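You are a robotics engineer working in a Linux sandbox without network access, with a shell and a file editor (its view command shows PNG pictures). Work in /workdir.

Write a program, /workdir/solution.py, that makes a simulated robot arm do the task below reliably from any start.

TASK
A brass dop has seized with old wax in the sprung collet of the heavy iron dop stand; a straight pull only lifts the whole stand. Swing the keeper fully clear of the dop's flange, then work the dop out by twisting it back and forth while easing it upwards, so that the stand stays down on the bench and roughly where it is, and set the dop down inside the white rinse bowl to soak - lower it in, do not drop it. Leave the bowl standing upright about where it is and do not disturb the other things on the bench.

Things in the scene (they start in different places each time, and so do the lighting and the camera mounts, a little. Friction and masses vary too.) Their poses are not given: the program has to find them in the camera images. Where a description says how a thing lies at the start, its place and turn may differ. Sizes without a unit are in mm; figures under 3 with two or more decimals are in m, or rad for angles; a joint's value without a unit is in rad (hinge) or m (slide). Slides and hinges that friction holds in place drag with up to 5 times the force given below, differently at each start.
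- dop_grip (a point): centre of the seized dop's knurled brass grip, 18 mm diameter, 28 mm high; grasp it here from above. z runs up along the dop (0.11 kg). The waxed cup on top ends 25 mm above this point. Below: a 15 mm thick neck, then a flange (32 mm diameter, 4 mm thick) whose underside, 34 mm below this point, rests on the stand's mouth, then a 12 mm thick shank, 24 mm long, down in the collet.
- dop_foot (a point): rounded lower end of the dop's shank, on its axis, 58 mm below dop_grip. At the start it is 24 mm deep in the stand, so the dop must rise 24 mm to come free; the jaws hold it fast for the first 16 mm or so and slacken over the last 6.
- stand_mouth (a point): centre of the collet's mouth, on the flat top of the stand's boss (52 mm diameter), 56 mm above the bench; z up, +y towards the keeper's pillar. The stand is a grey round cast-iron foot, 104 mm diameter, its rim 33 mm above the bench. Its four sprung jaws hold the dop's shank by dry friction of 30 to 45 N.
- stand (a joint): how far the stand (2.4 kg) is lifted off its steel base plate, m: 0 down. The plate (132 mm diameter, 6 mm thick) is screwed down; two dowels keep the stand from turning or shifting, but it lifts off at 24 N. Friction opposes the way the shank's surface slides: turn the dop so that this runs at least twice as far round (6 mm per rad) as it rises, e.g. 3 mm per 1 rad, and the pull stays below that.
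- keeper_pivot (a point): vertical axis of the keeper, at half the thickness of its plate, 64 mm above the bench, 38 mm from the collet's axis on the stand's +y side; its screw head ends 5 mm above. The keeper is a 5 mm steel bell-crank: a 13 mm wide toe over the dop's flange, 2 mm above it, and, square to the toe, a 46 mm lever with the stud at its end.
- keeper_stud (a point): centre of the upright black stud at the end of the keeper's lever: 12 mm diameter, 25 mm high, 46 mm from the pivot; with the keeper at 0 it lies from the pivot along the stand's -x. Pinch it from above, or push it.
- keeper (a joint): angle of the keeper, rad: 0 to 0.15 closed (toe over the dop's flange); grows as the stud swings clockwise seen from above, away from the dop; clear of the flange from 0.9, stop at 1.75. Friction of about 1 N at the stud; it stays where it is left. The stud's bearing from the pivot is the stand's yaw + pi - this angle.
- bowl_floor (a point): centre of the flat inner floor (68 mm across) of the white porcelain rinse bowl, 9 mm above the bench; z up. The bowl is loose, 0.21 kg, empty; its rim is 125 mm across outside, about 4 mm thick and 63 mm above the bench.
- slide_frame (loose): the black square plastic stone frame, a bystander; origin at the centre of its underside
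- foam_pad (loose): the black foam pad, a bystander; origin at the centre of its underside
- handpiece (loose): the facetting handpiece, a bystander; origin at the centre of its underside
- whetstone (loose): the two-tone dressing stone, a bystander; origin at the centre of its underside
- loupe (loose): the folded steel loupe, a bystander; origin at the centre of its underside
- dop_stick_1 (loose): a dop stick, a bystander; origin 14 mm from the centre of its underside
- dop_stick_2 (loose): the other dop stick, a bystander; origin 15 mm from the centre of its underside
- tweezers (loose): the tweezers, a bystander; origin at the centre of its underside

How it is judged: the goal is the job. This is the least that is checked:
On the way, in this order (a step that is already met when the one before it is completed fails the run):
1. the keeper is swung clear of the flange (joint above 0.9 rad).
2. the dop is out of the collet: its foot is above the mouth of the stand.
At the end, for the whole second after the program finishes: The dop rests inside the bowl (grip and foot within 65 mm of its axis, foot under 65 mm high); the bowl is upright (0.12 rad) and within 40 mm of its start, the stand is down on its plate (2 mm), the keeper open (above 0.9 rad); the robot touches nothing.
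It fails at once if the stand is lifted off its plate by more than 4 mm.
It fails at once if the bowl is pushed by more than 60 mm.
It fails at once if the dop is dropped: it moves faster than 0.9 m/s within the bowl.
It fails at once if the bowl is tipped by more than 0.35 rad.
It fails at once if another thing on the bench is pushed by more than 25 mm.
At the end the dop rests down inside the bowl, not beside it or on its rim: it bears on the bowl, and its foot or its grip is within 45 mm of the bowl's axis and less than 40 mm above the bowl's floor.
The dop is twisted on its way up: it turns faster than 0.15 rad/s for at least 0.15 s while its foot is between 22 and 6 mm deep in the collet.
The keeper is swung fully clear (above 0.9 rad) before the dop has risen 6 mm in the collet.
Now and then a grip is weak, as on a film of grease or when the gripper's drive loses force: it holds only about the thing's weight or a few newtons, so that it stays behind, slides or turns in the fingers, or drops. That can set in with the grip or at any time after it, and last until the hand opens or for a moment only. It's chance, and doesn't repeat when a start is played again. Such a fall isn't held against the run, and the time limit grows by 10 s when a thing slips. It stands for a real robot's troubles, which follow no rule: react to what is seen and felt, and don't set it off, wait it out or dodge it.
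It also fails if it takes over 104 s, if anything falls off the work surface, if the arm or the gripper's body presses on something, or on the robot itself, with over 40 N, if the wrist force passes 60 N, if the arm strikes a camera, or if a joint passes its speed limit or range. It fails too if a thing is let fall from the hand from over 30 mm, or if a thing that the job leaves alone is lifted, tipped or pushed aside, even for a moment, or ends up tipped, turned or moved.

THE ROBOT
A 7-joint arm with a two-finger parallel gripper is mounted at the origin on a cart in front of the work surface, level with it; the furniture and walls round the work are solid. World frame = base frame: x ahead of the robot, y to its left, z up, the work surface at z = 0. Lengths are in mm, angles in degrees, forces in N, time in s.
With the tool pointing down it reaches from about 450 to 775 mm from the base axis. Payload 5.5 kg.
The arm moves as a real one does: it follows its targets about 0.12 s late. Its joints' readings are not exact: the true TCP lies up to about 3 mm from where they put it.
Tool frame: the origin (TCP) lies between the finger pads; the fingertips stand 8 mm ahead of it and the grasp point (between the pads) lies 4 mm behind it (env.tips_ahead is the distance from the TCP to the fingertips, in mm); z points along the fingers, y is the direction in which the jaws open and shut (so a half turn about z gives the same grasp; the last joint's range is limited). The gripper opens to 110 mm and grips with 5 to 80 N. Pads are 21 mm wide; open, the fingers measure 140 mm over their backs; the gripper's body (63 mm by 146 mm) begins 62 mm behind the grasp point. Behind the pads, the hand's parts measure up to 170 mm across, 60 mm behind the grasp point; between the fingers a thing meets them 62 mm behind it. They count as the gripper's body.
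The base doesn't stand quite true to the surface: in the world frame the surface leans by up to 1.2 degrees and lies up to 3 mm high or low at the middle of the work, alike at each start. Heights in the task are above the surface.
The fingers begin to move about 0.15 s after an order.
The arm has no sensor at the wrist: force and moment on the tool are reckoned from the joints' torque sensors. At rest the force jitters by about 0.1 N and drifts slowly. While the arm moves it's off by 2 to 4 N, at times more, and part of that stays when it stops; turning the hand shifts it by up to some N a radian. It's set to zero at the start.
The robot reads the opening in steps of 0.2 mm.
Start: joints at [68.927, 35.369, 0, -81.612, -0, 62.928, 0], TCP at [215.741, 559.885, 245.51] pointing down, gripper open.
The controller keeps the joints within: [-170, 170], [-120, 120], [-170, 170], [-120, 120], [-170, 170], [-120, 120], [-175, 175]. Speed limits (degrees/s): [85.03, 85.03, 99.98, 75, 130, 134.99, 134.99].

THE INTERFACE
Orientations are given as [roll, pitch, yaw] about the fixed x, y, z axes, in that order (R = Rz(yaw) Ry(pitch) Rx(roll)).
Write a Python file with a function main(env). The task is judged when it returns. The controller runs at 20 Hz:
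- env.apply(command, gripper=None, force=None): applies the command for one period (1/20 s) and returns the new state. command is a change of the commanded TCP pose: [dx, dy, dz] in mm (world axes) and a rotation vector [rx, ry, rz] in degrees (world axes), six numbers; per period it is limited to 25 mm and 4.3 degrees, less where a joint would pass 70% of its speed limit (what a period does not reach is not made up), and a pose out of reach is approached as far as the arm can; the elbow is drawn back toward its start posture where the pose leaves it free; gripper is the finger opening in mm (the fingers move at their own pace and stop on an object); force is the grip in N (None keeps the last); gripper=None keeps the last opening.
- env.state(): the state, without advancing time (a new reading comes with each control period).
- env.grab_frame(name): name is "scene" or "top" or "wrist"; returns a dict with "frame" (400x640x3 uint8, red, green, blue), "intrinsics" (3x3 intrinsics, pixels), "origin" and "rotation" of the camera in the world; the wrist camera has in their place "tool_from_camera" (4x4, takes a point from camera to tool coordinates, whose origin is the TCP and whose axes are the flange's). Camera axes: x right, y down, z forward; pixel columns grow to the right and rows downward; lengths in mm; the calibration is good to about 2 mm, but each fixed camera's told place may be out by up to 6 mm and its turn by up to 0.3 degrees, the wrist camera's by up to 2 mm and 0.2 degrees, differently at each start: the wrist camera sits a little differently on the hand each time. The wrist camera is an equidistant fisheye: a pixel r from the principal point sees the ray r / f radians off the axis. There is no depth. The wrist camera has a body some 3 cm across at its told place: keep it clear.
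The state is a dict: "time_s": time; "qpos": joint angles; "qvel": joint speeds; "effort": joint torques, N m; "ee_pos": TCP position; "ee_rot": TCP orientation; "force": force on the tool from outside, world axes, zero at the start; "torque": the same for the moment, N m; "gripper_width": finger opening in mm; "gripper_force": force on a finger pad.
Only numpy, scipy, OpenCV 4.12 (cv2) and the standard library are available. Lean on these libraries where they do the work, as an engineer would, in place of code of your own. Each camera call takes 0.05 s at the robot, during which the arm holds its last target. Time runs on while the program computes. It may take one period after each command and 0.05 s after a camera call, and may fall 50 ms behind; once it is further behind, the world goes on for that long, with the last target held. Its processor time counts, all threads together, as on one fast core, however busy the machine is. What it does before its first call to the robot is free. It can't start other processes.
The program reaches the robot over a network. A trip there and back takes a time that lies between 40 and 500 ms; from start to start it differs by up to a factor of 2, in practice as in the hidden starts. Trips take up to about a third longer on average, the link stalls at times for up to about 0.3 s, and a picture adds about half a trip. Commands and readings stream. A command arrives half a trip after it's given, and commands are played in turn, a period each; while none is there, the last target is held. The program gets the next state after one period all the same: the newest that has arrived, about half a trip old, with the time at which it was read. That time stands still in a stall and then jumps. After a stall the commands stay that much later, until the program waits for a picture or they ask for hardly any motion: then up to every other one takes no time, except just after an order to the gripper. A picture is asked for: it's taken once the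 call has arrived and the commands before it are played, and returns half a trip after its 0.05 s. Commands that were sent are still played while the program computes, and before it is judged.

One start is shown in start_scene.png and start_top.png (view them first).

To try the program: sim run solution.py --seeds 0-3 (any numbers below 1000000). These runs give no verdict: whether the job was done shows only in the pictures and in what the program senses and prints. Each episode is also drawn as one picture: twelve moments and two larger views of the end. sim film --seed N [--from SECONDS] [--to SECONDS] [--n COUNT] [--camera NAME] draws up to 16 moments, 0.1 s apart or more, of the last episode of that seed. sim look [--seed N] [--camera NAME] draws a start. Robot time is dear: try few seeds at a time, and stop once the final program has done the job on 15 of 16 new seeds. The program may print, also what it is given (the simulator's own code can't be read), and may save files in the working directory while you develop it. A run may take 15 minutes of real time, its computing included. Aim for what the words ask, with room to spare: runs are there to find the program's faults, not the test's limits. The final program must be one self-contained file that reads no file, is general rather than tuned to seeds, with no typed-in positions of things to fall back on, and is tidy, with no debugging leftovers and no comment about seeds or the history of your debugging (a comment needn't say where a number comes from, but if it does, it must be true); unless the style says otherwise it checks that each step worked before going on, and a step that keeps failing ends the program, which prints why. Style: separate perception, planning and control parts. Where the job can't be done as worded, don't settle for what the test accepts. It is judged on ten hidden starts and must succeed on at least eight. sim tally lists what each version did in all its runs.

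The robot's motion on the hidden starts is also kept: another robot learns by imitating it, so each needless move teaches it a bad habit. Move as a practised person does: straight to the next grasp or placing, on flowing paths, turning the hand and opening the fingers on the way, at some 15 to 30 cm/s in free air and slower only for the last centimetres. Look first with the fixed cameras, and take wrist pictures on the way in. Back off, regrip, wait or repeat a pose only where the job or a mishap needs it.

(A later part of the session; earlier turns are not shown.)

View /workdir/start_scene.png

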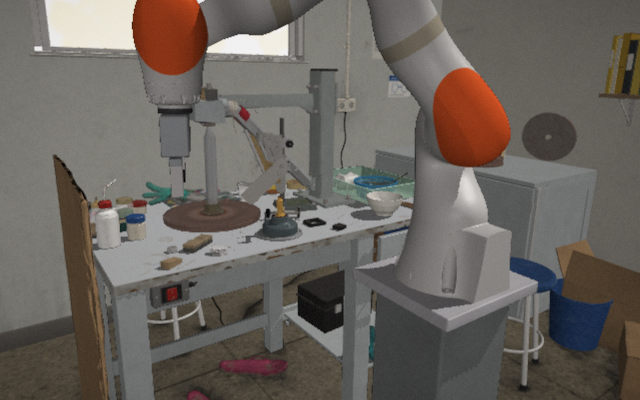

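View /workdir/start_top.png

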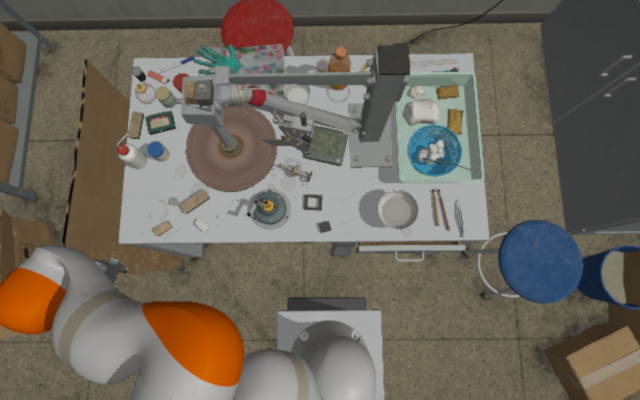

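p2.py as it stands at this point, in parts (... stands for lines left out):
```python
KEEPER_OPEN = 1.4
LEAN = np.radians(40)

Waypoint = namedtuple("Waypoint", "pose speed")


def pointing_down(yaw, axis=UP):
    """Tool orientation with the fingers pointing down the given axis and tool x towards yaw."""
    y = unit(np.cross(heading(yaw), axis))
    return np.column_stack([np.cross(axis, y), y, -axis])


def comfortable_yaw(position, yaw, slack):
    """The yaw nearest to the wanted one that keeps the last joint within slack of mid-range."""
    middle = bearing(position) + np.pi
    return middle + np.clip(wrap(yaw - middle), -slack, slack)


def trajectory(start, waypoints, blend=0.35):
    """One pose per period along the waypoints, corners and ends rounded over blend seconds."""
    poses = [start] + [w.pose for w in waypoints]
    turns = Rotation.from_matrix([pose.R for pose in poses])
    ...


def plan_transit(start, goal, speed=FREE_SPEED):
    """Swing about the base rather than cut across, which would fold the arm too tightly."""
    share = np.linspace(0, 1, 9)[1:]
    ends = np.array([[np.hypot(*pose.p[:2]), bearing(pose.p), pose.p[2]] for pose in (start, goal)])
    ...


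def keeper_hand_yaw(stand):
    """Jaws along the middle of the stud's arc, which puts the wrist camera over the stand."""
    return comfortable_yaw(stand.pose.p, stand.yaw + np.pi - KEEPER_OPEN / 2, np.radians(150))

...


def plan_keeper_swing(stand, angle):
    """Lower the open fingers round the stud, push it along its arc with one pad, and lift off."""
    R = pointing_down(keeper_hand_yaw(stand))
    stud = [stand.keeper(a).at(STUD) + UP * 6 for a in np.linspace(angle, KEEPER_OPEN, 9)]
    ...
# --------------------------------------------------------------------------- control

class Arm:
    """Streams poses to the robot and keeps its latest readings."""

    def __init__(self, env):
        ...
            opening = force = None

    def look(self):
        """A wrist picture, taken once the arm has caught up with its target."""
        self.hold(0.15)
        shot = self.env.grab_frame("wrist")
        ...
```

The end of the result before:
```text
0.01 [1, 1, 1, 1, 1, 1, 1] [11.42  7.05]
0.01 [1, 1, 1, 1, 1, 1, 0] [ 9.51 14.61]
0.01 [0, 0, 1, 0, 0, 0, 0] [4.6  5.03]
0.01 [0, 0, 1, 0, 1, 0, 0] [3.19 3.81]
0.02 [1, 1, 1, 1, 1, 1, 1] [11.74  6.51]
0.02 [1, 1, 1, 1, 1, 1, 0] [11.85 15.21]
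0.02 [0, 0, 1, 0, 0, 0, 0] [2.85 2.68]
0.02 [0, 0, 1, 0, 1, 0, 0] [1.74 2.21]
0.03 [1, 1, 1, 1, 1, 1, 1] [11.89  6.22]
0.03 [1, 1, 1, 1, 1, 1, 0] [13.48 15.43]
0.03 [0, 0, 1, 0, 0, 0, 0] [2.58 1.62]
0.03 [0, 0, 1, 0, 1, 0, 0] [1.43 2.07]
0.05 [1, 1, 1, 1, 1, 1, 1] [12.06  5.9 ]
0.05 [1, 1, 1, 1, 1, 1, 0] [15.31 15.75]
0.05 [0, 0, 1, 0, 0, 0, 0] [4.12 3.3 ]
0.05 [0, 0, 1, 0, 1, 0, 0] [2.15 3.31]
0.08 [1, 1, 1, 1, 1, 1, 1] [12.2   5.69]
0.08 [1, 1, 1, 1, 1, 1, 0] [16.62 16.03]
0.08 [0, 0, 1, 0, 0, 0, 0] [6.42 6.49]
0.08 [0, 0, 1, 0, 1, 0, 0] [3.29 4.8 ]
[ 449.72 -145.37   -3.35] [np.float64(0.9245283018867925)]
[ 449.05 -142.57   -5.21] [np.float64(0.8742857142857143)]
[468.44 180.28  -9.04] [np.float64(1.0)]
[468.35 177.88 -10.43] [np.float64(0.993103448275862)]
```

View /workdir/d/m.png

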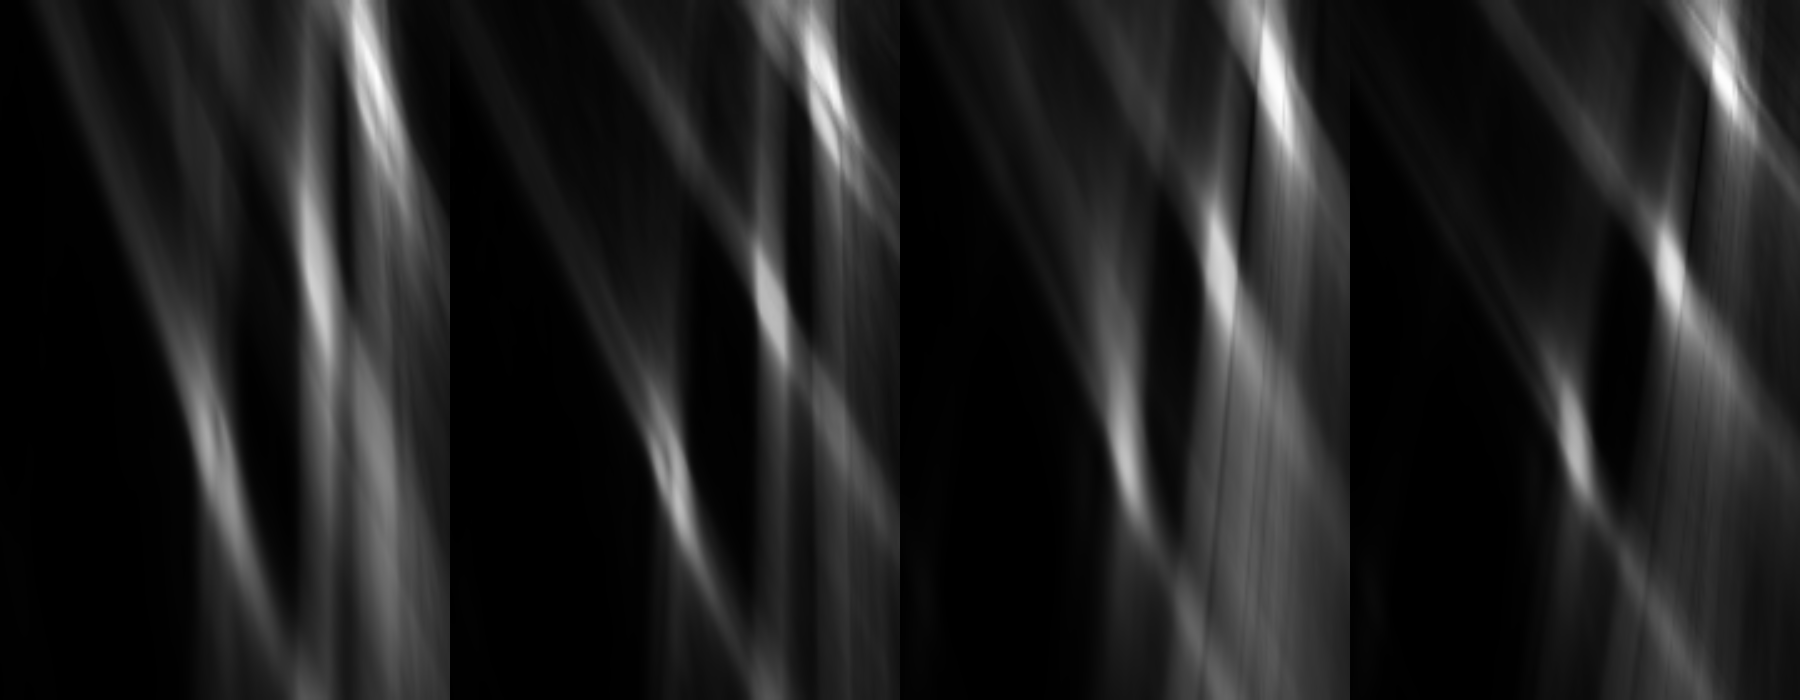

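```bash
cd /workdir; python3 - <<'E'
import pickle,numpy as np
np.set_printoptions(precision=1,suppress=True,linewidth=220)
for n in 'r0','r1':
    L=pickle.load(open(f'd/{n}.pkl','rb')); S=[l[3] for l in L['log']]
    i=next(i for i,s in enumerate(S) if s['gripper_force']>50); z0=S[i]['ee_pos'][2]
    print(np.array([s['force'][2] for s in S[i-10:i+8]]))
    print(np.array([[S[j]['ee_pos'][2]-z0,np.mean([s['force'][2] for s in S[j-3:j+3]])] for j in range(i,i+200,6)]).T)
s=open('p1.py').read()
def rep(a,b):
    global s
    assert a in s,a
    s=s.replace(a,b)
rep('''COLLET_DEPTH = 24.0
''','''COLLET_DEPTH = 24.0
JAWS_SLACKEN_RISE = 16.0
''')
rep('''DOP_FOOT, DOP_TOP = -58.0, 25.0
SHANK_RADIUS = 6.0
''','''SHANK_RADIUS = 6.0
DOP_FOOT = np.array([0.0, 0.0, -58.0])
FOOT_BALL = DOP_FOOT + UP * SHANK_RADIUS    # centre of the rounded end
''')
rep('''BOWL_FLOOR_Z, BOWL_RIM_Z, BOWL_RADIUS = 9.0, 63.0, 62.5
''','''BOWL_RIM_Z, BOWL_RADIUS = 63.0, 62.5
BOWL_INSIDE = np.array([[34.0, 9.0], [46.0, 24.0], [55.5, 42.0], [58.5, BOWL_RIM_Z]])   # radius, height
''')
rep('''SEATED_DOP_SHAPE = [''','''BRASS_SHAPE = [''')
rep('''DOP_SHAPE = SEATED_DOP_SHAPE + [cylinder(SHANK_RADIUS, -55, -34)]
RIM_SHAPE = [cylinder(BOWL_RADIUS, BOWL_RIM_Z - 2, BOWL_RIM_Z - 1, sides=64)]
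''','''BOWL_RINGS = [[cylinder(r, z - 0.1, z, sides=64)] for r, z in [*BOWL_INSIDE[1:3], (BOWL_RADIUS - 0.5, BOWL_RIM_Z - 1)]]
DOP_POINTS = np.vstack(BRASS_SHAPE + [FOOT_BALL + cylinder(SHANK_RADIUS * np.cos(a), *[-SHANK_RADIUS * np.sin(a)] * 2)
                                      for a in (0, 0.5, 1, 1.5)])
''')
rep('SEATED_DOP_SHAPE','BRASS_SHAPE')
rep('''    """What of the hand hides the scene from the wrist camera."""''','''    """What of the hand hides the scene from the wrist camera: far finger, near finger, body."""''')
rep('''        return self.paint(self.blank(), self.tool, hand_shape(self.opening))
''','''        """Pixels hidden by the hand; the far finger hides nothing that is between the fingers."""
        return self.paint(self.blank(), self.tool, hand_shape(self.opening)[1 if between_fingers else 0:])
''')
rep('def hand_mask(self):','def hand_mask(self, between_fingers=False):')
rep('''    def sample(self''','''    def on_level(self, pixel, z):
        """The point at height z that a wrist picture shows in this pixel."""
        offset = (pixel - self.K[:2, 2]) / self.K[0, 0]
        angle = np.linalg.norm(offset)
        ray = self.camera.R @ np.r_[offset * np.sinc(angle / np.pi), np.cos(angle)]
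        return self.camera.p + ray * (z - self.camera.p[2]) / ray[2]

    def sample(self''')
rep('def fit_outlines(scenes, guess, spread, reaches, behind_hand=True):','def fit_outlines(scenes, guess, spread, reaches):')
rep('''    scenes is a list of (view, parts), the parts ordered from near to far; spread is the
    uncertainty of each guessed parameter; reaches are the search widths of the rounds, in pixels.
''','''    scenes is a list of (view, mask of hidden pixels, parts from near to far); spread is the
    uncertainty of each guessed parameter; reaches are the search widths of the rounds, in pixels.
''')
rep('''    masks = [view.hand_mask() if behind_hand else view.blank() for view, _ in scenes]
''','')
rep('for (view, parts), mask in zip(scenes, masks):','for view, mask, parts in scenes:')
rep('fit_outlines([(view, [pads])], [0, 0, 0], [1.5] * 3, (6, 3, 2), behind_hand=False)','fit_outlines([(view, view.blank(), [pads])], [0, 0, 0], [1.5] * 3, (6, 3, 2))')
s=s[:s.index('def fit_stand(')]
rep('''    def dop(self, rise=0.0):
        return self.pose @ Pose(UP * (GRIP_Z + rise), np.eye(3))
''','''    def dop(self, rise=0.0):
        return self.pose @ Pose(UP * (GRIP_Z + rise), np.eye(3))

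    def rise(self, dop):
        return self.pose.local(dop.p)[2] - GRIP_Z

    def holds(self, dop):
        foot = self.pose.local(dop.at(DOP_FOOT))
        return np.hypot(*foot[:2]) < 8 and foot[2] < MOUTH_Z + 2 and dop.R[2, 2] > 0.95
''')
s+='''def fit_stand(views, angles, stand):
    """Refine the stand's pose, and the keeper's angle in each view, on wrist pictures."""
    def dop(x):
        return Stand(*x[:6]).dop()

    def parts(k):
        def keeper(x):
            return Stand(*x[:6]).keeper(x[6 + k])
        return [Part(WAX_SHAPE, dop, "dark"), Part(STUD_SHAPE, keeper, "dark"), Part(SCREW_SHAPE, keeper, "dark"),
                Part(KEEPER_SHAPE, keeper, "any"), Part(BRASS_SHAPE, dop, "brass"),
                Part(FOOT_SHAPE, lambda x: Stand(*x[:6]).pose, "dark")]

    scenes = [(view, view.hand_mask(), parts(k)) for k, view in enumerate(views)]
    spread = [5, 5, 5, 0.012, 0.012, 0.1] + [0.1] * len(views)
    x, support = fit_outlines(scenes, [*stand, *angles], spread, (7, 4, 2, 2))
    if np.mean(support[-6:]) < 0.45:
        raise StepFailed("the stand's outline does not match the wrist picture")
    return Stand(*x[:6]), list(x[6:])


def fit_bowl(view, guess):
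    """Refine the bowl's place on its rim and on the two creases of its inner wall."""
    coarse = PlanGrid.around(guess, 100, 2.0)
    plan = np.log(coarse.resample(view, view.grey, guess[2] + BOWL_RIM_Z))
    start = coarse.peak(coarse.circle_score(plan, BOWL_RADIUS - 1) - coarse.distance(guess) / 100)[0] + UP * guess[2]
    rings = [Part(ring, lambda x: Pose(x, np.eye(3)), "any") for ring in BOWL_RINGS]
    fits = [fit_outlines([(view, view.hand_mask(), rings)], x, [4, 4, 1], (5, 3, 2)) for x in (guess, start)]
    place, support = max(fits, key=lambda fit: sum(fit[1]))
    if np.mean(support) < 0.35:
        raise StepFailed("the bowl's rim does not match the wrist picture")
    return place


def dop_overlap(view, hidden, dop):
    """Intersection over union of the dop's brass at this pose with the brass seen around it."""
    drawn = view.paint(view.blank(), dop, BRASS_SHAPE)
    x, y, width, height = cv2.boundingRect(drawn)
    window = np.s_[max(y - 12, 0):y + height + 12, max(x - 12, 0):x + width + 12]
    drawn, brass, seen = drawn[window] > 0, view.brass[window] > 0.5, hidden[window] == 0
    return np.sum(drawn & brass & seen) / max(np.sum((drawn | brass) & seen), 150)


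def fit_dop(views, candidates, spread, between_fingers=False, tries=1):
    """Refine the best of the candidate poses; spread is for shift and turn in the dop's own axes.

    Returns the pose and how well it overlaps the brass in the pictures, 0 to 1.
    """
    masks = [view.hand_mask(between_fingers) for view in views]

    def overlap(dop):
        return min(dop_overlap(view, mask, dop) for view, mask in zip(views, masks))

    def refine(start):
        def pose(x):
            return start @ Pose(x[:3], turn([x[3], x[4], 0]))
        scenes = [(view, mask, [Part(BRASS_SHAPE, pose, "brass")]) for view, mask in zip(views, masks)]
        return pose(fit_outlines(scenes, np.zeros(5), spread, (6, 3, 2))[0])

    best = max(map(refine, sorted(candidates, key=overlap)[-tries:]), key=overlap)
    return best, overlap(best)


def find_dop_in_stand(view, stand, between_fingers):
    risen = [stand.dop(rise) for rise in range(0, 44, 2)]
    return fit_dop([view], risen, [0.7, 0.7, 4, 0.02, 0.02], between_fingers)


def find_dop_in_hand(view, held):
    """The dop's pose in the tool frame; it may have slid or swung between the pads since it was gripped."""
    moved = [view.tool @ Pose(np.zeros(3), turn([0, swing, 0])) @ held @ Pose(-UP * slide, np.eye(3))
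             for swing in np.arange(-0.6, 0.61, 0.15) for slide in range(-6, 31, 4)]
    spread = [1, 1, 4, 0.05, 0.05]
    dop, overlap = fit_dop([view], [view.tool @ held], spread, between_fingers=True)
    if overlap < 0.75:
        dop, overlap = fit_dop([view], moved, spread, between_fingers=True, tries=3)
    return view.tool.inverse() @ dop, overlap


def find_loose_dop(view, bench_z, is_bystander):
    """Search a wrist picture for the dop lying or leaning anywhere; None if it is not there."""
    brass = ((view.brass > 0.5) & (view.hand_mask() == 0)).astype(np.uint8)
    count, labels, stats, centres = cv2.connectedComponentsWithStats(brass)
    best, best_overlap = None, 0.6
    for label in range(1, count):
        place = view.on_level(centres[label], bench_z + 15)
        area = stats[label, cv2.CC_STAT_AREA] * (np.linalg.norm(place - view.camera.p) / view.K[0, 0]) ** 2
        if not 300 < area < 3500 or np.linalg.norm(place - view.camera.p) > 700 or is_bystander(place):
            continue
        pixels = np.argwhere(labels == label)[:, ::-1]
        long_axis = np.linalg.eigh(np.cov(pixels.T))[1][:, 1]
        along = bearing(view.on_level(centres[label] + long_axis, bench_z + 15) - place)
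        candidates = [Pose(view.on_level(centres[label], bench_z + z), turn(UP * yaw) @ turn([0, lean, 0]))
                      @ Pose(UP * 9, np.eye(3))
                      for z in (13, 35, 60) for yaw in (along, along + np.pi) for lean in (0.6, 1.0, 1.35, 1.7, 2.1)]
        dop, overlap = fit_dop([view], candidates, [4, 4, 4, 0.2, 0.2], tries=4)
        if overlap > best_overlap:
            best, best_overlap = dop, overlap
    return best


def lies_in_bowl(dop, bowl):
    ends = np.array([dop.at(DOP_FOOT), dop.p]) - bowl
    return np.hypot(ends[:, 0], ends[:, 1]).max() < 55 and ends[:, 2].min() < 45
'''
rep('from scipy.optimize import least_squares\n','')
open('p1.py','w').write(s)
E
cat > p2.py <<'E'


# --------------------------------------------------------------------------- planning

PERIOD = 0.05
FREE_SPEED, NEAR_SPEED, TOUCH_SPEED = 270.0, 110.0, 20.0    # mm/s
TURN_SPEED = 1.25                                           # rad/s
APPROACH_OPENING, REGRIP_OPENING, RELEASE_OPENING = 36.0, 26.0, 24.0
KEEPER_OPEN = 1.4
CARRY_HEIGHT = 104.0    # of the dop's lowest point: clears the keeper's stud and the bowl's rim
SET_DOWN_LEANS = np.radians([40, 80])   # least and most lean of the dop as it is set down ...
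FOOT_OFFSETS = [10.0, 33.0]             # ... and how far its foot then stands from the bowl's centre

JOINT_AXES = np.array([[0, 0, 1], [0, 1, 0], [0, 0, 1], [0, -1, 0], [0, 0, 1], [0, 1, 0], [0, 0, 1]], float)
LINK_LENGTHS = [360.0, 0.0, 420.0, 0.0, 400.0, 0.0, 275.5]      # from each joint to the next, or to the TCP
JOINT_RANGE = np.radians([170, 120, 170, 120, 170, 120, 175])
JOINT_SPEED = np.radians([85, 85, 100, 75, 130, 135, 135])
ELBOW_PULL = np.array([0, 0, 0.03, 0, 0.03, 0, 0])              # share drawn back per period

Waypoint = namedtuple("Waypoint", "pose speed")


def jacobian(joints):
    p, R = UP * LINK_LENGTHS[0], np.eye(3)
    origins, axes = [], []
    for angle, axis, length in zip(joints, JOINT_AXES, [0.0] + LINK_LENGTHS[1:]):
        origins.append(p)
        axes.append(R @ axis)
        R = R @ turn(axis * angle)
        p = p + R[:, 2] * length
    return np.vstack([np.cross(axes, p - np.array(origins)).T, np.transpose(axes)])


def pose_change(start, end):
    return np.r_[end.p - start.p, cv2.Rodrigues(end.R @ start.R.T)[0][:, 0]]


def predict_joints(joints, poses, periods=1):
    """The joint angles the controller will pass through, with the poses this many periods apart."""
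    path = [joints]
    for start, end in zip(poses, poses[1:]):
        J = jacobian(path[-1])
        pull = -periods * ELBOW_PULL * path[-1]
        path.append(path[-1] + pull + J.T @ np.linalg.solve(J @ J.T, pose_change(start, end) - J @ pull))
    return np.array(path)


def trajectory(start, waypoints, slowdown=1.0, blend=0.35):
    """One pose per period along the waypoints, corners and ends rounded over blend seconds."""
    poses = [start] + [w.pose for w in waypoints]
    turns = Rotation.from_matrix([pose.R for pose in poses])
    places = np.array([pose.p for pose in poses])
    spans = np.maximum(np.linalg.norm(np.diff(places, axis=0), axis=1) / [w.speed for w in waypoints],
                       (turns[1:] * turns[:-1].inv()).magnitude() / TURN_SPEED)
    knots = np.r_[0, np.cumsum(spans * slowdown + 1e-6)]
    window = np.hanning(round(blend / PERIOD) + 2)[1:-1]
    times = np.linspace(0, knots[-1], int(knots[-1] / PERIOD) + 2)[1:]
    times = np.pad(times, len(window) - 1, constant_values=(0, knots[-1]))
    quats = Slerp(knots, turns)(times).as_quat()
    quats[1:] *= np.cumprod(np.sign(np.sum(quats[1:] * quats[:-1], axis=1)))[:, None]
    samples = np.column_stack([np.interp(times, knots, c) for c in places.T] + [quats])
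    smooth = np.column_stack([np.convolve(c, window / window.sum(), "valid") for c in samples.T])
    return [Pose(p, R) for p, R in zip(smooth[:, :3], Rotation.from_quat(smooth[:, 3:]).as_matrix())]


def feasible_trajectory(joints, start, waypoints):
    """The trajectory, slowed as far as needed for the controller to follow every step in full."""
    poses = trajectory(start, waypoints)
    load = np.max(np.abs(np.diff(predict_joints(joints, [start] + poses), axis=0)) / (JOINT_SPEED * PERIOD))
    return poses if load < 0.6 else trajectory(start, waypoints, slowdown=load / 0.58)


def joint_travel(joints, start, waypoints):
    """Seconds the busiest joint needs for this path at full speed; infinite if one nears its limit."""
    path = predict_joints(joints, [start] + [w.pose for w in waypoints], periods=2)
    if np.any(np.abs(path) > JOINT_RANGE - np.radians(4)):
        return np.inf
    return np.max(np.abs(np.diff(path, axis=0)).sum(axis=0) / JOINT_SPEED)


def pointing_down(yaw, axis=UP):
    """Tool orientation with the fingers pointing down the given axis and tool x towards yaw."""
    y = unit(np.cross(heading(yaw), axis))
    return np.column_stack([np.cross(axis, y), y, -axis])


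def comfortable_yaw(position, yaw, slack):
    """The yaw nearest to the wanted one that keeps the last joint within slack of mid-range."""
    middle = bearing(position) + np.pi
    return middle + np.clip(wrap(yaw - middle), -slack, slack)


def backed_off(pose, distance):
    return pose.shifted(-distance * pose.R[:, 2])


def plan_transit(start, goal, steps=16):
    """Swing about the base rather than cut across, which would fold the arm too tightly."""
    share = np.arange(1, steps + 1) / steps
    ends = np.array([[np.hypot(*pose.p[:2]), bearing(pose.p), pose.p[2]] for pose in (start, goal)])
    turns = Slerp([0, 1], Rotation.from_matrix([start.R, goal.R]))(share).as_matrix()
    polar = ends[0] + share[:, None] * (ends[1] - ends[0])
    return [Waypoint(Pose(r * heading(a) + z * UP, R), FREE_SPEED) for (r, a, z), R in zip(polar, turns)]


def keeper_orientation(stand):
    """Jaws along the middle of the stud's arc, which puts the wrist camera over the stand."""
    return pointing_down(comfortable_yaw(stand.pose.p, stand.yaw + np.pi - KEEPER_OPEN / 2, np.radians(150)))


def plan_keeper_view(stand, angle):
    return Pose(stand.keeper(angle).at(STUD) + UP * 70, keeper_orientation(stand))


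def plan_keeper_swing(stand, angle):
    """Lower the open fingers round the stud, push it along its arc with one pad, and lift off."""
    R = keeper_orientation(stand)
    stud = [stand.keeper(a).at(STUD) + UP * 6 for a in np.linspace(angle, KEEPER_OPEN, 9)]
    push = R[:, 1] * np.sign(R[:, 1] @ (stud[-1] - stud[0]))
    lead = push * (APPROACH_OPENING / 2 - STUD_RADIUS)
    path = [Waypoint(Pose(stud[0] + UP * 25, R), FREE_SPEED), Waypoint(Pose(stud[0], R), NEAR_SPEED)]
    path += [Waypoint(Pose(p + lead, R), 0.7 * NEAR_SPEED) for p in stud]
    return path + [Waypoint(Pose(stud[-1] + lead - 3 * push + UP * 48, R), 1.5 * NEAR_SPEED)]


def plan_dop_grasp(stand, dop):
    """Hand along the collet's axis, turned so that the opened keeper stays in the camera's view."""
    axis = stand.pose.R[:, 2]
    yaw = comfortable_yaw(dop.p, stand.yaw + np.radians(205), np.radians(100))
    return Pose(dop.p - axis * GRASP_BEHIND_TCP, pointing_down(yaw, axis))


def held_along_fingers():
    return Pose(-UP * GRASP_BEHIND_TCP, np.diag([1.0, -1.0, -1.0]))


def plan_set_down(bowl, held, yaw):
    """The tool pose at which the dop just bears on the bowl, leaning so that it has little way to settle."""
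    swing = np.arctan2(held.R[0, 2], -held.R[2, 2])
    side = 1 if swing > np.radians(-15) else -1
    lean = np.clip(side * swing, *SET_DOWN_LEANS)
    tool = Pose(np.zeros(3), turn(np.cross(UP, heading(yaw)) * (side * lean - swing)) @ pointing_down(yaw))
    foot = -side * np.interp(lean, SET_DOWN_LEANS, FOOT_OFFSETS) * heading(yaw)
    tool = tool.shifted(foot - (tool @ held).at(FOOT_BALL))
    tips = box((-10.5, 10.5), (-RELEASE_OPENING / 2 - 13, RELEASE_OPENING / 2 + 13), (9,))
    points = np.vstack([(tool @ held).at(DOP_POINTS), tool.at(tips)])
    height = np.max(np.interp(np.hypot(points[:, 0], points[:, 1]), *BOWL_INSIDE.T) - points[:, 2])
    return tool.shifted(bowl + UP * height)


def above_bowl(set_down):
    return set_down.shifted(UP * (CARRY_HEIGHT - 15))


def plan_retreat(set_down):
    return [Waypoint(backed_off(set_down, 25), NEAR_SPEED), Waypoint(backed_off(set_down, 110), 0.8 * FREE_SPEED)]


def plan_carry(joints, start, held, bowl):
    """Lift the dop and bring it over the bowl. Returns the path and the hand's yaw there.

    The yaw is the one reached soonest that keeps the wrist over the open front strip of the bench.
    """
    lifted = start.shifted(UP * max(bowl[2] + CARRY_HEIGHT - (start @ held).at(DOP_POINTS)[:, 2].min(), 0))
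    lift = [Waypoint(lifted, 1.3 * NEAR_SPEED)]
    travel = {}
    for yaw in np.radians(np.arange(0, 360, 15)):
        set_down = plan_set_down(bowl, held, yaw)
        retreat = plan_retreat(set_down)
        wrist = backed_off(retreat[-1].pose, LINK_LENGTHS[-1]).p
        if wrist[0] < max(bowl[0] + 20, 510) and abs(wrist[1]) < 520 and np.hypot(*wrist[:2]) > 400:
            path = lift + plan_transit(lifted, above_bowl(set_down), 10) + [Waypoint(set_down, NEAR_SPEED)] + retreat
            travel[yaw] = joint_travel(joints, start, path)
    if min(travel.values(), default=np.inf) == np.inf:
        raise StepFailed("the arm cannot lean the dop into the bowl")
    yaw = min(travel, key=travel.get)
    return lift + plan_transit(lifted, above_bowl(plan_set_down(bowl, held, yaw))), yaw


def plan_survey(place, height):
    """A pose from which the wrist camera looks down on this place, past the fingers."""
    x, y = np.clip(place[0] - 20, 430, 520), np.clip(place[1], -450, 450)
    return Pose(np.array([x, y, place[2] + height]), pointing_down(np.pi))


def hand_clearance(tool, stand, bowl):
    """Least gap between the opened hand and the stand or the bowl, each taken as upright cylinders."""
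    half = APPROACH_OPENING / 2
    fingers = [box((-11, 11), (-half - back, -half, half, half + back), (z,))
               for z, back in ((8, 13), (-10, 17), (-28, 21), (-46, 25))]
    points = tool.at(np.vstack(fingers + [box((-32, 0, 32), range(-85, 86, 17), (-64,))]))
    stud = stand.keeper(KEEPER_OPEN).at(STUD)
    solids = [(stand.pose.p, 52, 33), (stand.pose.p, 26, MOUTH_Z), (stand.keeper(0).p, 10, 69), (stud, 10, 92),
              (bowl, 48, 25), (bowl, BOWL_RADIUS, BOWL_RIM_Z)]
    return min(np.maximum(np.linalg.norm(points[:, :2] - centre[:2], axis=1) - radius,
                          points[:, 2] - stand.z - top).min() for centre, radius, top in solids)


def plan_pick_up(dop, stand, bowl):
    """Grasp a fallen dop across its grip, the hand as upright as the stand and the bowl allow."""
    yaw = bearing(dop.R[:, 2])
    if abs(wrap(yaw - bearing(dop.p) - np.pi)) > np.pi / 2:
        yaw += np.pi
    along = dop.R[:, 2] * np.sign(dop.R[:, 2] @ heading(yaw))
    tilts = sorted(((roll, pitch) for roll in (0, -0.3, 0.3, -0.6, 0.6) for pitch in (0, -0.35, 0.35)),
                   key=np.linalg.norm)
    grasps = []
    for roll, pitch in tilts:
        R = turn(along * roll) @ pointing_down(yaw) @ turn([0, pitch, 0])
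        tool = Pose(dop.at(-UP * 3) + R[:, 2] * GRASP_BEHIND_TCP, R)
        tips = tool.at(box((-11, 11), (-APPROACH_OPENING / 2 - 13, APPROACH_OPENING / 2 + 13), (8,)))
        shortfall = max(stand.z + 3 - tips[:, 2].min(), 0) / -R[2, 2]
        tool = backed_off(tool, shortfall)
        if shortfall < 10 and min(hand_clearance(backed_off(tool, d), stand, bowl) for d in (0, 20, 40)) > 2:
            grasps.append(tool)
    if not grasps or not 400 < np.hypot(*dop.p[:2]) < 760:
        raise StepFailed("the dop has fallen where the hand cannot get at it")
    return grasps[0]


# --------------------------------------------------------------------------- control

GRIP_FORCE, SET_DOWN_GRIP_FORCE = 70.0, 15.0
TWIST_STROKE = np.radians(50)                       # to either side
TWIST_SPEED, TWIST_ACCELERATION = 1.4, 6.0          # rad/s, rad/s^2
RISE_PER_RAD = 2.6
MAX_PULL = 16.0                                     # the stand lifts off at 24 N


class Arm:
    """Streams poses to the robot and keeps its latest readings."""

    def __init__(self, env):
        self.env = env
        self.readings = deque([env.state()], maxlen=40)
        self.target = self.measured_pose()
        self.step = np.zeros(6)
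        self.mount_error = None

    @property
    def joints(self):
        return np.radians(self.readings[-1]["qpos"])

    @property
    def opening(self):
        return self.readings[-1]["gripper_width"]

    def measured_pose(self):
        state = self.readings[-1]
        return Pose(np.array(state["ee_pos"], float), from_rpy(state["ee_rot"]))

    def upward_force(self, seconds):
        return np.mean([state["force"][2] for state in list(self.readings)[-round(seconds / PERIOD):]])

    def is_empty(self):
        return self.opening < 10

    def send(self, pose, opening=None, force=None):
        self.step = pose_change(self.target, pose)
        command = np.r_[self.step[:3], np.degrees(self.step[3:])]
        self.readings.append(self.env.apply(command, gripper=opening, force=force))
        self.target = pose

    def hold(self, seconds, opening=None, force=None):
        for _ in range(round(seconds / PERIOD)):
            self.send(self.target, opening, force)
            opening = force = None

    def brake(self):
        step = self.step
        if np.linalg.norm(step * [1, 1, 1, 100, 100, 100]) > 2:
            for share in (0.8, 0.6, 0.4, 0.2):
                self.send(Pose(self.target.p + share * step[:3], turn(share * step[3:]) @ self.target.R))

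    def move(self, waypoints, opening=None, force=None, until=lambda: False):
        """Follow the waypoints; returns False if the condition cut the move short."""
        for pose in feasible_trajectory(self.joints, self.target, waypoints):
            self.send(pose, opening, force)
            opening = force = None
            if until():
                self.brake()
                return False
        return True

    def look(self):
        """A wrist picture, taken once the arm has caught up with its target."""
        self.hold(0.15)
        shot = self.env.grab_frame("wrist")
        self.readings.append(self.env.state())
        if np.linalg.norm(self.measured_pose().p - self.target.p) > 1.5:
            self.hold(0.8)
            self.target = self.measured_pose()
        tool = self.measured_pose()
        if self.mount_error is None:
            self.mount_error = measure_mount_error(View(shot, tool, self.opening))
        return View(shot, tool, self.opening, self.mount_error)

    def wait_for(self, condition, timeout):
        for _ in range(round(timeout / PERIOD)):
            if condition():
                return True
            self.hold(PERIOD)
        return False

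    def grip(self):
        """Close the fingers; returns whether they stopped on something as thick as the dop."""
        self.hold(0.25, 0.0, GRIP_FORCE)
        self.wait_for(lambda: self.opening < GRIP_DIAMETER + 3 and
                      abs(self.opening - self.readings[-2]["gripper_width"]) < 0.5, 2.0)
        return abs(self.opening - GRIP_DIAMETER) < 4


def twist_out(arm, centre, start_rise):
    """Twist the gripped dop back and forth about the centre pose while easing it upwards.

    The dop is let rise only while it turns and the pull is well below the stand's weight.
    Returns True once the jaws have been felt to push the rounded foot out, False if the
    feel is wrong: no drag where there should be, the fingers closing in, or no end to it.
    """
    start, width, unloaded = arm.target, arm.opening, arm.upward_force(0.25)
    offset = bearing(centre.R.T @ start.R[:, 0])
    side = -1 if offset > 0.1 else 1
    angle = speed = travel = 0.0
    free_at = None
    for _ in range(round(25 / PERIOD)):
        felt_travel = -start.local(arm.measured_pose().p)[2]
        pull = unloaded - arm.upward_force(0.2)
        if free_at is None and pull < -5 and start_rise + felt_travel > JAWS_SLACKEN_RISE - 4:
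            free_at = felt_travel + COLLET_DEPTH - JAWS_SLACKEN_RISE - 2
        no_drag = (felt_travel > 3.5 and start_rise + felt_travel < JAWS_SLACKEN_RISE - 2
                   and unloaded - arm.upward_force(0.8) < 3)
        if free_at is not None and travel > free_at:
            arm.brake()
            return True
        if arm.opening < width - 1.5 or free_at is None and (no_drag or start_rise + travel > COLLET_DEPTH + 3):
            break
        left = max(TWIST_STROKE - side * (offset + angle), 0)
        speed = min(TWIST_SPEED, speed + TWIST_ACCELERATION * PERIOD, np.sqrt(2 * TWIST_ACCELERATION * left))
        step = min(speed * PERIOD, left)
        angle += side * step
        travel += RISE_PER_RAD * step * speed / TWIST_SPEED * np.clip((MAX_PULL - pull) / 3, 0, 1)
        if step >= left:
            side, speed = -side, 0.0
        arm.send(start @ Pose(-UP * travel, turn(UP * angle)))
    arm.brake()
    return False


def lower_until_touch(arm, goal, approach, overtravel, threshold, force=None):
    """Go quickly to just short of the goal, then slowly on until the hand feels support."""
    unloaded = arm.upward_force(0.25)
    path = [Waypoint(goal.shifted(-30 * approach), 1.5 * NEAR_SPEED), Waypoint(goal.shifted(-6 * approach), NEAR_SPEED),
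            Waypoint(goal.shifted(overtravel * approach), TOUCH_SPEED)]
    return not arm.move(path, force=force, until=lambda: arm.upward_force(0.15) - unloaded > threshold)


# --------------------------------------------------------------------------- the job

class Job:
    """The steps of the job, each checked before the next begins."""

    def __init__(self, env):
        bench = PlanGrid((280, 780), (-620, 620), 2.5)
        self.arm = Arm(env)
        self.top = View(env.grab_frame("top"))
        self.stand_from_top = locate_stand(self.top, bench)
        self.stand = find_stand_yaw(self.top, self.stand_from_top)
        self.bowl = locate_bowl(self.top, bench, self.stand_from_top)

    def run(self):
        self.open_keeper()
        dop = self.stand.dop()
        for _ in range(4):
            held = self.work_out(dop) if self.stand.holds(dop) else self.pick_up(dop)
            view = self.put_in_bowl(held) if held else None
            dop, view = self.find_dop(view)
            if lies_in_bowl(dop, self.bowl):
                print("The dop lies in the rinse bowl.")
                return
            print("The dop is not in the bowl; going for it again.")
        raise StepFailed("the dop keeps getting away")

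    def open_keeper(self):
        """Swing the keeper clear, and end above the dop with the stand measured from two sides."""
        arm = self.arm
        arm.move(plan_transit(arm.target, plan_keeper_view(self.stand, 0.0)), APPROACH_OPENING)
        views = [arm.look()]
        place = locate_stand(views[0], PlanGrid.around(self.stand.pose.p, 100, 2.0))
        self.stand, angles = fit_stand(views, [0.07], find_stand_yaw(views[0], place))
        path = []
        for _ in range(3):
            above_dop = backed_off(plan_dop_grasp(self.stand, self.stand.dop()), 50)
            arm.move(path + plan_keeper_swing(self.stand, angles[-1]) + [Waypoint(above_dop, FREE_SPEED)])
            views.append(arm.look())
            self.stand, angles = fit_stand(views, angles + [find_keeper_angle(views[-1], self.stand)], self.stand)
            if angles[-1] > 1.1:
                # The top camera errs alike for the stand and the bowl.
                self.bowl = self.bowl + self.stand.pose.p - self.stand_from_top
                self.bowl[2] -= self.stand.pose.local(self.bowl)[2]
                return
            path = [Waypoint(plan_keeper_view(self.stand, angles[-1]), FREE_SPEED)]
        raise StepFailed("the keeper does not swing clear")

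    def work_out(self, dop):
        """Grip the dop in the collet and twist it free. Returns its pose in the hand, or None."""
        arm = self.arm
        centre = plan_dop_grasp(self.stand, dop)
        path = [Waypoint(centre, NEAR_SPEED)]
        if np.linalg.norm(arm.target.p - centre.p) > 60:
            path = plan_transit(arm.target, backed_off(centre, 50)) + path
        arm.move(path, APPROACH_OPENING)
        for _ in range(4):
            if not arm.grip():
                return None
            if twist_out(arm, centre, self.stand.rise(dop)):
                return held_along_fingers()
            view = arm.look()
            dop, overlap = find_dop_in_stand(view, self.stand, between_fingers=True)
            if overlap < 0.5:
                return None
            if self.stand.rise(dop) > COLLET_DEPTH - 3 and not arm.is_empty():
                return view.tool.inverse() @ Pose(dop.p, (view.tool @ held_along_fingers()).R)
            print("The dop slipped in the fingers; gripping it again.")
            arm.hold(0.25, REGRIP_OPENING)
            arm.move([Waypoint(Pose(plan_dop_grasp(self.stand, dop).p, arm.target.R), NEAR_SPEED)])
        raise StepFailed("the dop does not come out of the collet")

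    def put_in_bowl(self, held):
        """Carry the dop over, set it down and withdraw. Returns a picture of the result, or None."""
        arm = self.arm
        path, yaw = plan_carry(arm.joints, arm.target, held, self.bowl)
        if not arm.move(path, until=arm.is_empty):
            return None
        view = arm.look()
        if arm.is_empty():
            return None
        self.bowl = fit_bowl(view, self.bowl)
        seen, overlap = find_dop_in_hand(view, held)
        set_down = plan_set_down(self.bowl, seen if overlap > 0.5 else held, yaw)
        lower_until_touch(arm, set_down, -UP, 2.0, 4.0, SET_DOWN_GRIP_FORCE)
        arm.hold(0.35, RELEASE_OPENING)
        arm.move(plan_retreat(arm.target))
        return arm.look()

    def find_dop(self, view):
        """Find the dop in the given picture or, failing that, from above the bench."""
        arm = self.arm

        def is_bystander(place):
            was_brass = self.top.sample(self.top.brass, place + box((-5, 0, 5), (-5, 0, 5), (0,))).mean() > 0.5
            return was_brass and np.linalg.norm(place - self.stand.pose.p) > 70

        here = np.r_[arm.target.p[:2], self.stand.z]
        lookouts = [here, self.stand.pose.p, self.bowl, (self.stand.pose.p + self.bowl) / 2 + [100, 0, 0]]
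        for lookout in lookouts if view is None else [None] + lookouts:
            if lookout is not None:
                arm.hold(0.25, APPROACH_OPENING)
                clear = arm.target.shifted(UP * max(self.stand.z + 150 - arm.target.p[2], 0))
                arm.move([Waypoint(clear, 1.5 * NEAR_SPEED)] + plan_transit(clear, plan_survey(lookout, 200)))
                view = arm.look()
            dop, overlap = find_dop_in_stand(view, self.stand, between_fingers=False)
            if overlap < 0.7 or not self.stand.holds(dop):
                dop = find_loose_dop(view, self.stand.z, is_bystander)
            if dop is not None:
                self.last_view, self.is_bystander = view, is_bystander
                return dop, view
        raise StepFailed("the dop is nowhere to be seen")

    def pick_up(self, dop):
        """Pick up the fallen dop. Returns its pose in the hand, or None."""
        arm = self.arm
        grasp = plan_pick_up(dop, self.stand, self.bowl)
        above = Pose(np.r_[grasp.p[:2], max(grasp.p[2] + 70, self.stand.z + 115)], grasp.R)
        arm.move(plan_transit(arm.target, above), APPROACH_OPENING)
        view = arm.look()
        dop = find_loose_dop(view, self.stand.z, self.is_bystander)
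        if dop is None:
            return None
        from_both, overlap = fit_dop([self.last_view, view], [dop], [6, 6, 6, 0.2, 0.2])
        dop = from_both if overlap > 0.65 else dop
        grasp = plan_pick_up(dop, self.stand, self.bowl)
        if lower_until_touch(arm, grasp, grasp.R[:, 2], 0.0, 8.0):
            arm.move([Waypoint(backed_off(arm.measured_pose(), 2), NEAR_SPEED)])
        if not arm.grip():
            return None
        held = arm.target.inverse() @ dop
        return Pose(held.p * [1, 0, 1], turn([0, np.arctan2(held.R[0, 2], held.R[2, 2]), 0]))


def main(env):
    try:
        Job(env).run()
    except StepFailed as failure:
        print("Stopped:", failure)
E
python3 - <<'E'
s=open('/workdir/p2.py').read()
s=s.replace("LINK_LENGTHS = [360.0, 0.0, 420.0, 0.0, 400.0, 0.0, 275.5]      # from each joint to the next, or to the TCP","LINK_LENGTHS = [0.0, 420.0, 0.0, 400.0, 0.0, 275.5, 0.0]        # after each joint, from the shoulder on\nWRIST_TO_TCP = LINK_LENGTHS[5]")
s=s.replace("p, R = UP * LINK_LENGTHS[0], np.eye(3)","p, R = np.zeros(3), np.eye(3)").replace("[0.0] + LINK_LENGTHS[1:]","LINK_LENGTHS").replace("LINK_LENGTHS[-1]","WRIST_TO_TCP")
open('/workdir/p2.py','w').write(s)
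E
cat >> rec.py <<'E'
def _fmt(r):
    if isinstance(r, Stand): return str(np.r_[r[:3], np.degrees(r[3:])].round(2))
    if isinstance(r, Pose): return f'P{r.p.round(1)} z{r.R[:,2].round(2)}'
    if isinstance(r, (tuple, list)): return ' '.join(_fmt(x) for x in r) if not (r and isinstance(r[0], Waypoint)) else 'path'
    if isinstance(r, (np.ndarray, float, np.floating)): return str(np.round(r, 2))
    return str(r)
def _trace(n):
    f = globals()[n]
    def g(*a, **k):
        r = f(*a, **k); print(f'{_ARM[0].readings[-1]["time_s"]:.1f}', n, _fmt(r)); return r
    globals()[n] = g
_ARM = []
_init = Arm.__init__
def _i(s, e): _init(s, e); _ARM[:] = [s]
Arm.__init__ = _i
np.set_printoptions(suppress=True, linewidth=200)
for _n in 'fit_stand fit_bowl find_dop_in_hand find_loose_dop twist_out lower_until_touch plan_carry find_dop_in_stand plan_pick_up'.split(): _trace(_n)
E
cat > t4.py <<'E'
exec(open('p1.py').read()+open('p2.py').read())
import kin,time
q=np.radians([20,40,5,-100,3,40,20]); print(abs(jacobian(q)-kin.fk(q)[1]).max())
rng=np.random.default_rng(0); q0=np.radians([68.927,35.369,0,-81.612,0,62.928,0]); P0=kin.fk(q0)[0]
np.set_printoptions(precision=0,suppress=True,linewidth=200)
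for i in range(60):
    s=rng.choice([-1,1]); st=Stand(rng.uniform(415,510),s*rng.uniform(60,320),0,0,0,rng.uniform(-.8,.8)); b=np.array([rng.uniform(420,540),-s*rng.uniform(90,370),0])
    if min(np.hypot(*st[:2]),np.hypot(*b[:2]))<445: continue
    g=plan_dop_grasp(st,st.dop()); tw=g@Pose(-UP*23,turn(UP*rng.uniform(-.87,.87)))
    w=plan_transit(P0,plan_keeper_view(st,0))+plan_keeper_swing(st,.07)+[Waypoint(backed_off(g,50),200),Waypoint(g,100),Waypoint(tw,100)]
    Q=predict_joints(q0,[P0]+trajectory(P0,w))
    t=time.time()
    try: path,yaw=plan_carry(Q[-1],tw,held_along_fingers(),b)
    except StepFailed as e: print('FAIL',np.array(st[:2]),b); continue
    T=feasible_trajectory(Q[-1],tw,path); t=time.time()-t; sd=plan_set_down(b,held_along_fingers(),yaw)
    Q2=predict_joints(Q[-1],[tw]+T+trajectory(T[-1],[Waypoint(sd,60)]+plan_retreat(sd)))
    print(np.array(st[:2]),b,np.degrees(yaw).round(),len(T)*.05//.1/10,np.degrees(abs(Q).max(0)),np.degrees(abs(Q2).max(0)),round(t,3))
E
python3 t4.py
```

```text
[ 0.3 -0.8 -0.6 -1.  -2.5 -0.6 -0.3 -0.3 -0.3 -0.3  0.9  1.4  1.3  1.3  1.1  0.7 -1.4 -2.2]
[[ 0.   0.   0.6  1.5  1.9  2.8  3.8  4.8  5.6  6.1  7.1  8.1  9.2  9.7 10.4 11.5 12.5 13.5 13.8 14.8 15.8 17.  18.  18.4 19.2 20.2 21.2 21.7 22.4 23.5 24.5 25.5 25.8 26.7]
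 [ 0.5 -0.8 -6.6 -6.7 -5.7 -7.1 -7.2 -7.2 -7.2 -6.7 -7.1 -7.3 -6.4 -6.3 -6.5 -5.7 -6.2 -5.  -5.3 -5.5 -5.3  3.1 13.8  8.4  0.5 -2.7 -1.9 -1.8 -2.5 -2.1 -1.9 -2.3 -2.5 -1.7]]
[ 0.4  1.3 -0.7  0.1 -0.3 -0.1  0.1  0.6  0.7  0.8  1.4  1.4  1.4  1.6  1.3  1.3  1.6  0.7]
[[ 0.   0.   0.5  1.4  1.8  2.7  3.7  4.7  5.6  6.   7.   8.   9.   9.6 10.3 11.3 12.4 13.4 13.8 14.6 15.6 16.7 17.9 18.3 19.1 20.  21.1 21.7 22.3 23.3 24.3 25.4 25.7 26.6]
 [ 1.1  0.9 -5.9 -5.8 -6.1 -6.7 -7.1 -7.2 -6.9 -6.6 -7.3 -6.6 -5.7 -4.7 -5.6 -5.2 -5.7 -5.8 -5.  -5.6 -4.8  1.1 14.8 10.3  2.3 -1.2 -1.5 -1.9 -1.7 -1.8 -1.7 -1.5 -1.6 -2.2]]
1.1368683772161603e-13
[441.  71.] [ 518. -346.    0.] 90.0 2.2 [ 69.  41.  26. 115.  22.  63.  89.] [ 22.  61.  42. 115.  18.  39.  98.] 0.02
[484. 201.] [518. -91.   0.] 105.0 2.2 [ 69.  40.  14. 111.  12.  63.  37.] [ 58.  61.  55. 113.  11.  45. 105.] 0.027
[484. 106.] [ 485. -174.    0.] 270.0 2.4 [ 69.  37.  16. 117.  13.  63.  49.] [ 54.  60.  23. 107.  18.  78. 139.] 0.025
[510. 315.] [ 498. -283.    0.] 90.0 2.9 [69. 50. 17. 93. 15. 63. 57.] [ 35.  62.  54. 107.  10.  51.  98.] 0.025
FAIL [ 428. -248.] [457. 226.   0.]
[ 449. -209.] [491. 185.   0.] 270.0 2.0 [ 69.  38.  22. 116.  18.  63.  40.] [ 42.  58.  46. 109.  18.  43. 113.] 0.027
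[500. 119.] [ 430. -323.    0.] 75.0 2.3 [ 69.  41.  19. 111.  16.  63.  45.] [ 27.  61.  52. 109.  13.  44. 107.] 0.027
[498. -75.] [438. 216.   0.] 90.0 3.0 [ 69.  40.  22. 112.  18.  63.  48.] [ 64.  60.  29. 110.  14.  80. 142.] 0.033
[443. 235.] [ 533. -192.    0.] 90.0 2.4 [ 69.  46.  23. 105.  19.  63.  93.] [ 39.  61.  47. 108.  17.  44. 110.] 0.031
[475. 301.] [ 535. -230.    0.] 90.0 2.6 [69. 50. 20. 95. 17. 63. 78.] [ 35.  61.  47. 101.  16.  48. 106.] 0.032
[510. 307.] [ 511. -229.    0.] 90.0 2.6 [69. 53. 19. 90. 17. 63. 76.] [ 36.  60.  48. 105.  15.  51. 107.] 0.027
[490. 168.] [ 505. -351.    0.] 210.0 2.7 [ 69.  40.  17. 111.  14.  63.  57.] [ 83.  59.  30. 105.  32.  45. 113.] 0.024
[ 503. -312.] [524. 365.   0.] 270.0 3.2 [69. 49. 21. 96. 18. 63. 53.] [ 32.  64.  53. 102.   8.  51.  90.] 0.028
[429. 313.] [ 519. -224.    0.] 270.0 2.8 [ 69.  42.  15. 108.  12.  63.  45.] [ 52.  65.  21. 101.  17.  86. 138.] 0.029
[503. 129.] [ 473. -351.    0.] 210.0 2.6 [ 69.  42.  20. 109.  16.  63.  53.] [ 88.  58.  32. 106.  30.  45. 115.] 0.024
[485. 220.] [506. -94.   0.] 90.0 1.7 [ 69.  50.  24. 100.  20.  63. 103.] [ 42.  56.  36. 103.  22.  52. 122.] 0.023
[503. -77.] [428. 186.   0.] 285.0 1.6 [ 69.  38.  16. 117.  13.  63.  67.] [ 34.  54.  38. 111.  21.  51. 127.] 0.026
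[507. 206.] [ 449. -339.    0.] 210.0 3.5 [69. 49. 22. 97. 19. 63. 83.] [ 95.  59.  42. 110.  20.  47. 112.] 0.02
[ 442. -212.] [517. 247.   0.] 270.0 2.3 [ 69.  37.  20. 118.  16.  63.  71.] [ 33.  58.  41. 108.  21.  44. 109.] 0.029
[ 454. -273.] [535. 193.   0.] 270.0 2.4 [ 69.  40.  17. 114.  14.  63.  64.] [ 35.  58.  40. 102.  20.  46. 113.] 0.028
[496. -98.] [529. 102.   0.] 255.0 2.0 [ 69.  39.  21. 113.  17.  63.  39.] [ 56.  60.  50. 113.  15.  43. 107.] 0.026
[454. 276.] [ 464. -112.    0.] 90.0 2.0 [ 69.  51.  24. 100.  20.  63. 111.] [ 45.  54.  38. 111.  23.  47. 124.] 0.023
[482. 305.] [ 524. -107.    0.] 105.0 2.1 [ 69.  54.  22.  93.  19.  63. 103.] [ 52.  58.  45. 110.  19.  49. 109.] 0.026
[ 456. -187.] [513. 176.   0.] 270.0 1.9 [ 69.  37.  14. 122.  12.  63. 106.] [ 34.  56.  33. 108.  28.  48. 119.] 0.024
[499. 193.] [ 539. -178.    0.] 90.0 2.5 [ 69.  47.  22. 101.  18.  63.  75.] [ 40.  62.  49. 107.  15.  46. 110.] 0.027
[499. 271.] [ 535. -349.    0.] 90.0 2.9 [69. 47. 18. 99. 15. 63. 56.] [ 29.  63.  47. 100.  14.  49.  94.] 0.026
[438.  97.] [ 506. -137.    0.] 270.0 2.7 [ 69.  35.  19. 122.  16.  63.  41.] [ 52.  60.  26. 115.  18.  75. 135.] 0.025
[501. 206.] [ 443. -237.    0.] 270.0 3.0 [ 69.  45.  19. 104.  16.  63.  57.] [ 62.  61.  28. 105.  14.  83. 142.] 0.025
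[ 508. -209.] [513. 364.   0.] 270.0 2.8 [ 69.  47.  23. 102.  20.  63.  63.] [ 26.  63.  51. 104.  10.  47.  91.] 0.026
FAIL [ 445. -109.] [443. 252.   0.]
[422. 190.] [ 441. -199.    0.] 270.0 2.5 [ 69.  36.  18. 119.  15.  63.  56.] [ 57.  58.  21. 112.  18.  78. 144.] 0.022
[484.  83.] [ 525. -222.    0.] 90.0 1.7 [ 69.  41.  22. 112.  18.  63.  60.] [ 35.  60.  46. 108.  17.  42. 108.] 0.024
[502. -93.] [428. 333.   0.] 285.0 2.5 [ 69.  44.  24. 107.  20.  63.  68.] [ 29.  62.  55. 112.  11.  43. 105.] 0.019
[462. 103.] [ 458. -289.    0.] 225.0 2.9 [ 69.  37.  19. 118.  15.  63.  40.] [ 83.  57.  30. 114.  27.  52. 124.] 0.021
[490.  84.] [ 444. -316.    0.] 225.0 3.0 [ 69.  39.  19. 114.  16.  63.  45.] [ 84.  57.  31. 111.  24.  55. 124.] 0.022
[509. 108.] [ 516. -225.    0.] 90.0 2.4 [ 69.  40.  14. 113.  12.  63.  51.] [ 40.  63.  56. 110.  10.  44. 103.] 0.028
[ 477. -298.] [520. 197.   0.] 270.0 2.4 [ 69.  46.  22. 102.  18.  63.  48.] [ 39.  60.  47. 104.  16.  48. 110.] 0.027
[509. 263.] [ 471. -336.    0.] 210.0 3.2 [69. 50. 19. 95. 17. 63. 70.] [ 90.  58.  35. 106.  26.  49. 113.] 0.023
[490. 268.] [ 516. -153.    0.] 90.0 2.3 [69. 51. 21. 95. 18. 63. 84.] [ 42.  59.  46. 105.  17.  48. 114.] 0.029
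[455. 201.] [469. -90.   0.] 90.0 1.7 [ 69.  46.  24. 106.  20.  63.  96.] [ 47.  55.  39. 110.  21.  50. 124.] 0.022
[ 428. -243.] [538. 326.   0.] 270.0 2.8 [ 69.  37.  16. 122.  13.  63.  87.] [ 35.  60.  38. 108.  24.  47. 102.] 0.031
[508. 313.] [ 510. -346.    0.] 90.0 3.1 [69. 53. 19. 90. 16. 63. 73.] [ 29.  62.  48. 104.  13.  52.  94.] 0.026
[ 482. -136.] [488. 116.   0.] 270.0 1.5 [ 69.  38.  17. 118.  14.  63.  71.] [ 43.  55.  37. 108.  23.  48. 123.] 0.023
[422. 184.] [ 471. -254.    0.] 255.0 2.9 [ 69.  40.  22. 115.  18.  63.  71.] [ 65.  60.  27. 113.  18.  75. 134.] 0.026
[ 480. -274.] [490. 101.   0.] 270.0 1.9 [ 69.  42.  13. 112.  11.  63.  87.] [ 44.  55.  36. 108.  23.  50. 124.] 0.024
[469. 275.] [ 518. -369.    0.] 90.0 3.0 [ 69.  47.  19. 101.  16.  63.  69.] [ 28.  63.  49. 102.  11.  47.  91.] 0.026
[452. 256.] [ 491. -126.    0.] 90.0 2.0 [ 69.  46.  20. 104.  17.  63.  75.] [ 45.  58.  45. 108.  18.  47. 118.] 0.022
[ 442. -110.] [488. 226.   0.] 270.0 1.8 [ 69.  35.  17. 126.  14.  63.  68.] [ 37.  57.  42. 114.  23.  40. 112.] 0.023
[481. 145.] [ 501. -192.    0.] 90.0 2.1 [ 69.  45.  24. 106.  20.  63.  84.] [ 40.  59.  47. 110.  17.  43. 112.] 0.026
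[490. 205.] [487. -93.   0.] 90.0 1.7 [ 69.  48.  23. 100.  19.  63.  86.] [ 46.  56.  41. 107.  20.  50. 122.] 0.023
[483. 228.] [ 429. -159.    0.] 75.0 2.5 [ 69.  44.  19. 105.  16.  63.  57.] [ 45.  57.  49. 111.  14.  53. 124.] 0.027
[509. 300.] [ 491. -285.    0.] 240.0 3.3 [ 69.  56.  22.  89.  19.  63. 100.] [ 73.  61.  36. 101.  18.  65. 124.] 0.026
FAIL [ 445. -246.] [461. 157.   0.]
[ 460. -127.] [422. 252.   0.] 285.0 2.0 [ 69.  41.  25. 114.  21.  63.  63.] [ 34.  58.  50. 113.  15.  44. 116.] 0.025
[508.  88.] [ 467. -155.    0.] 90.0 1.9 [ 69.  42.  21. 109.  17.  63.  56.] [ 48.  58.  50. 113.  16.  44. 115.] 0.023
[484. -82.] [482. 209.   0.] 270.0 1.7 [ 69.  39.  22. 115.  18.  63.  57.] [ 39.  57.  45. 110.  19.  43. 112.] 0.024
[433. 306.] [ 522. -320.    0.] 90.0 3.0 [ 69.  50.  22. 100.  19.  63. 102.] [ 31.  61.  43. 102.  17.  46. 100.] 0.026
```

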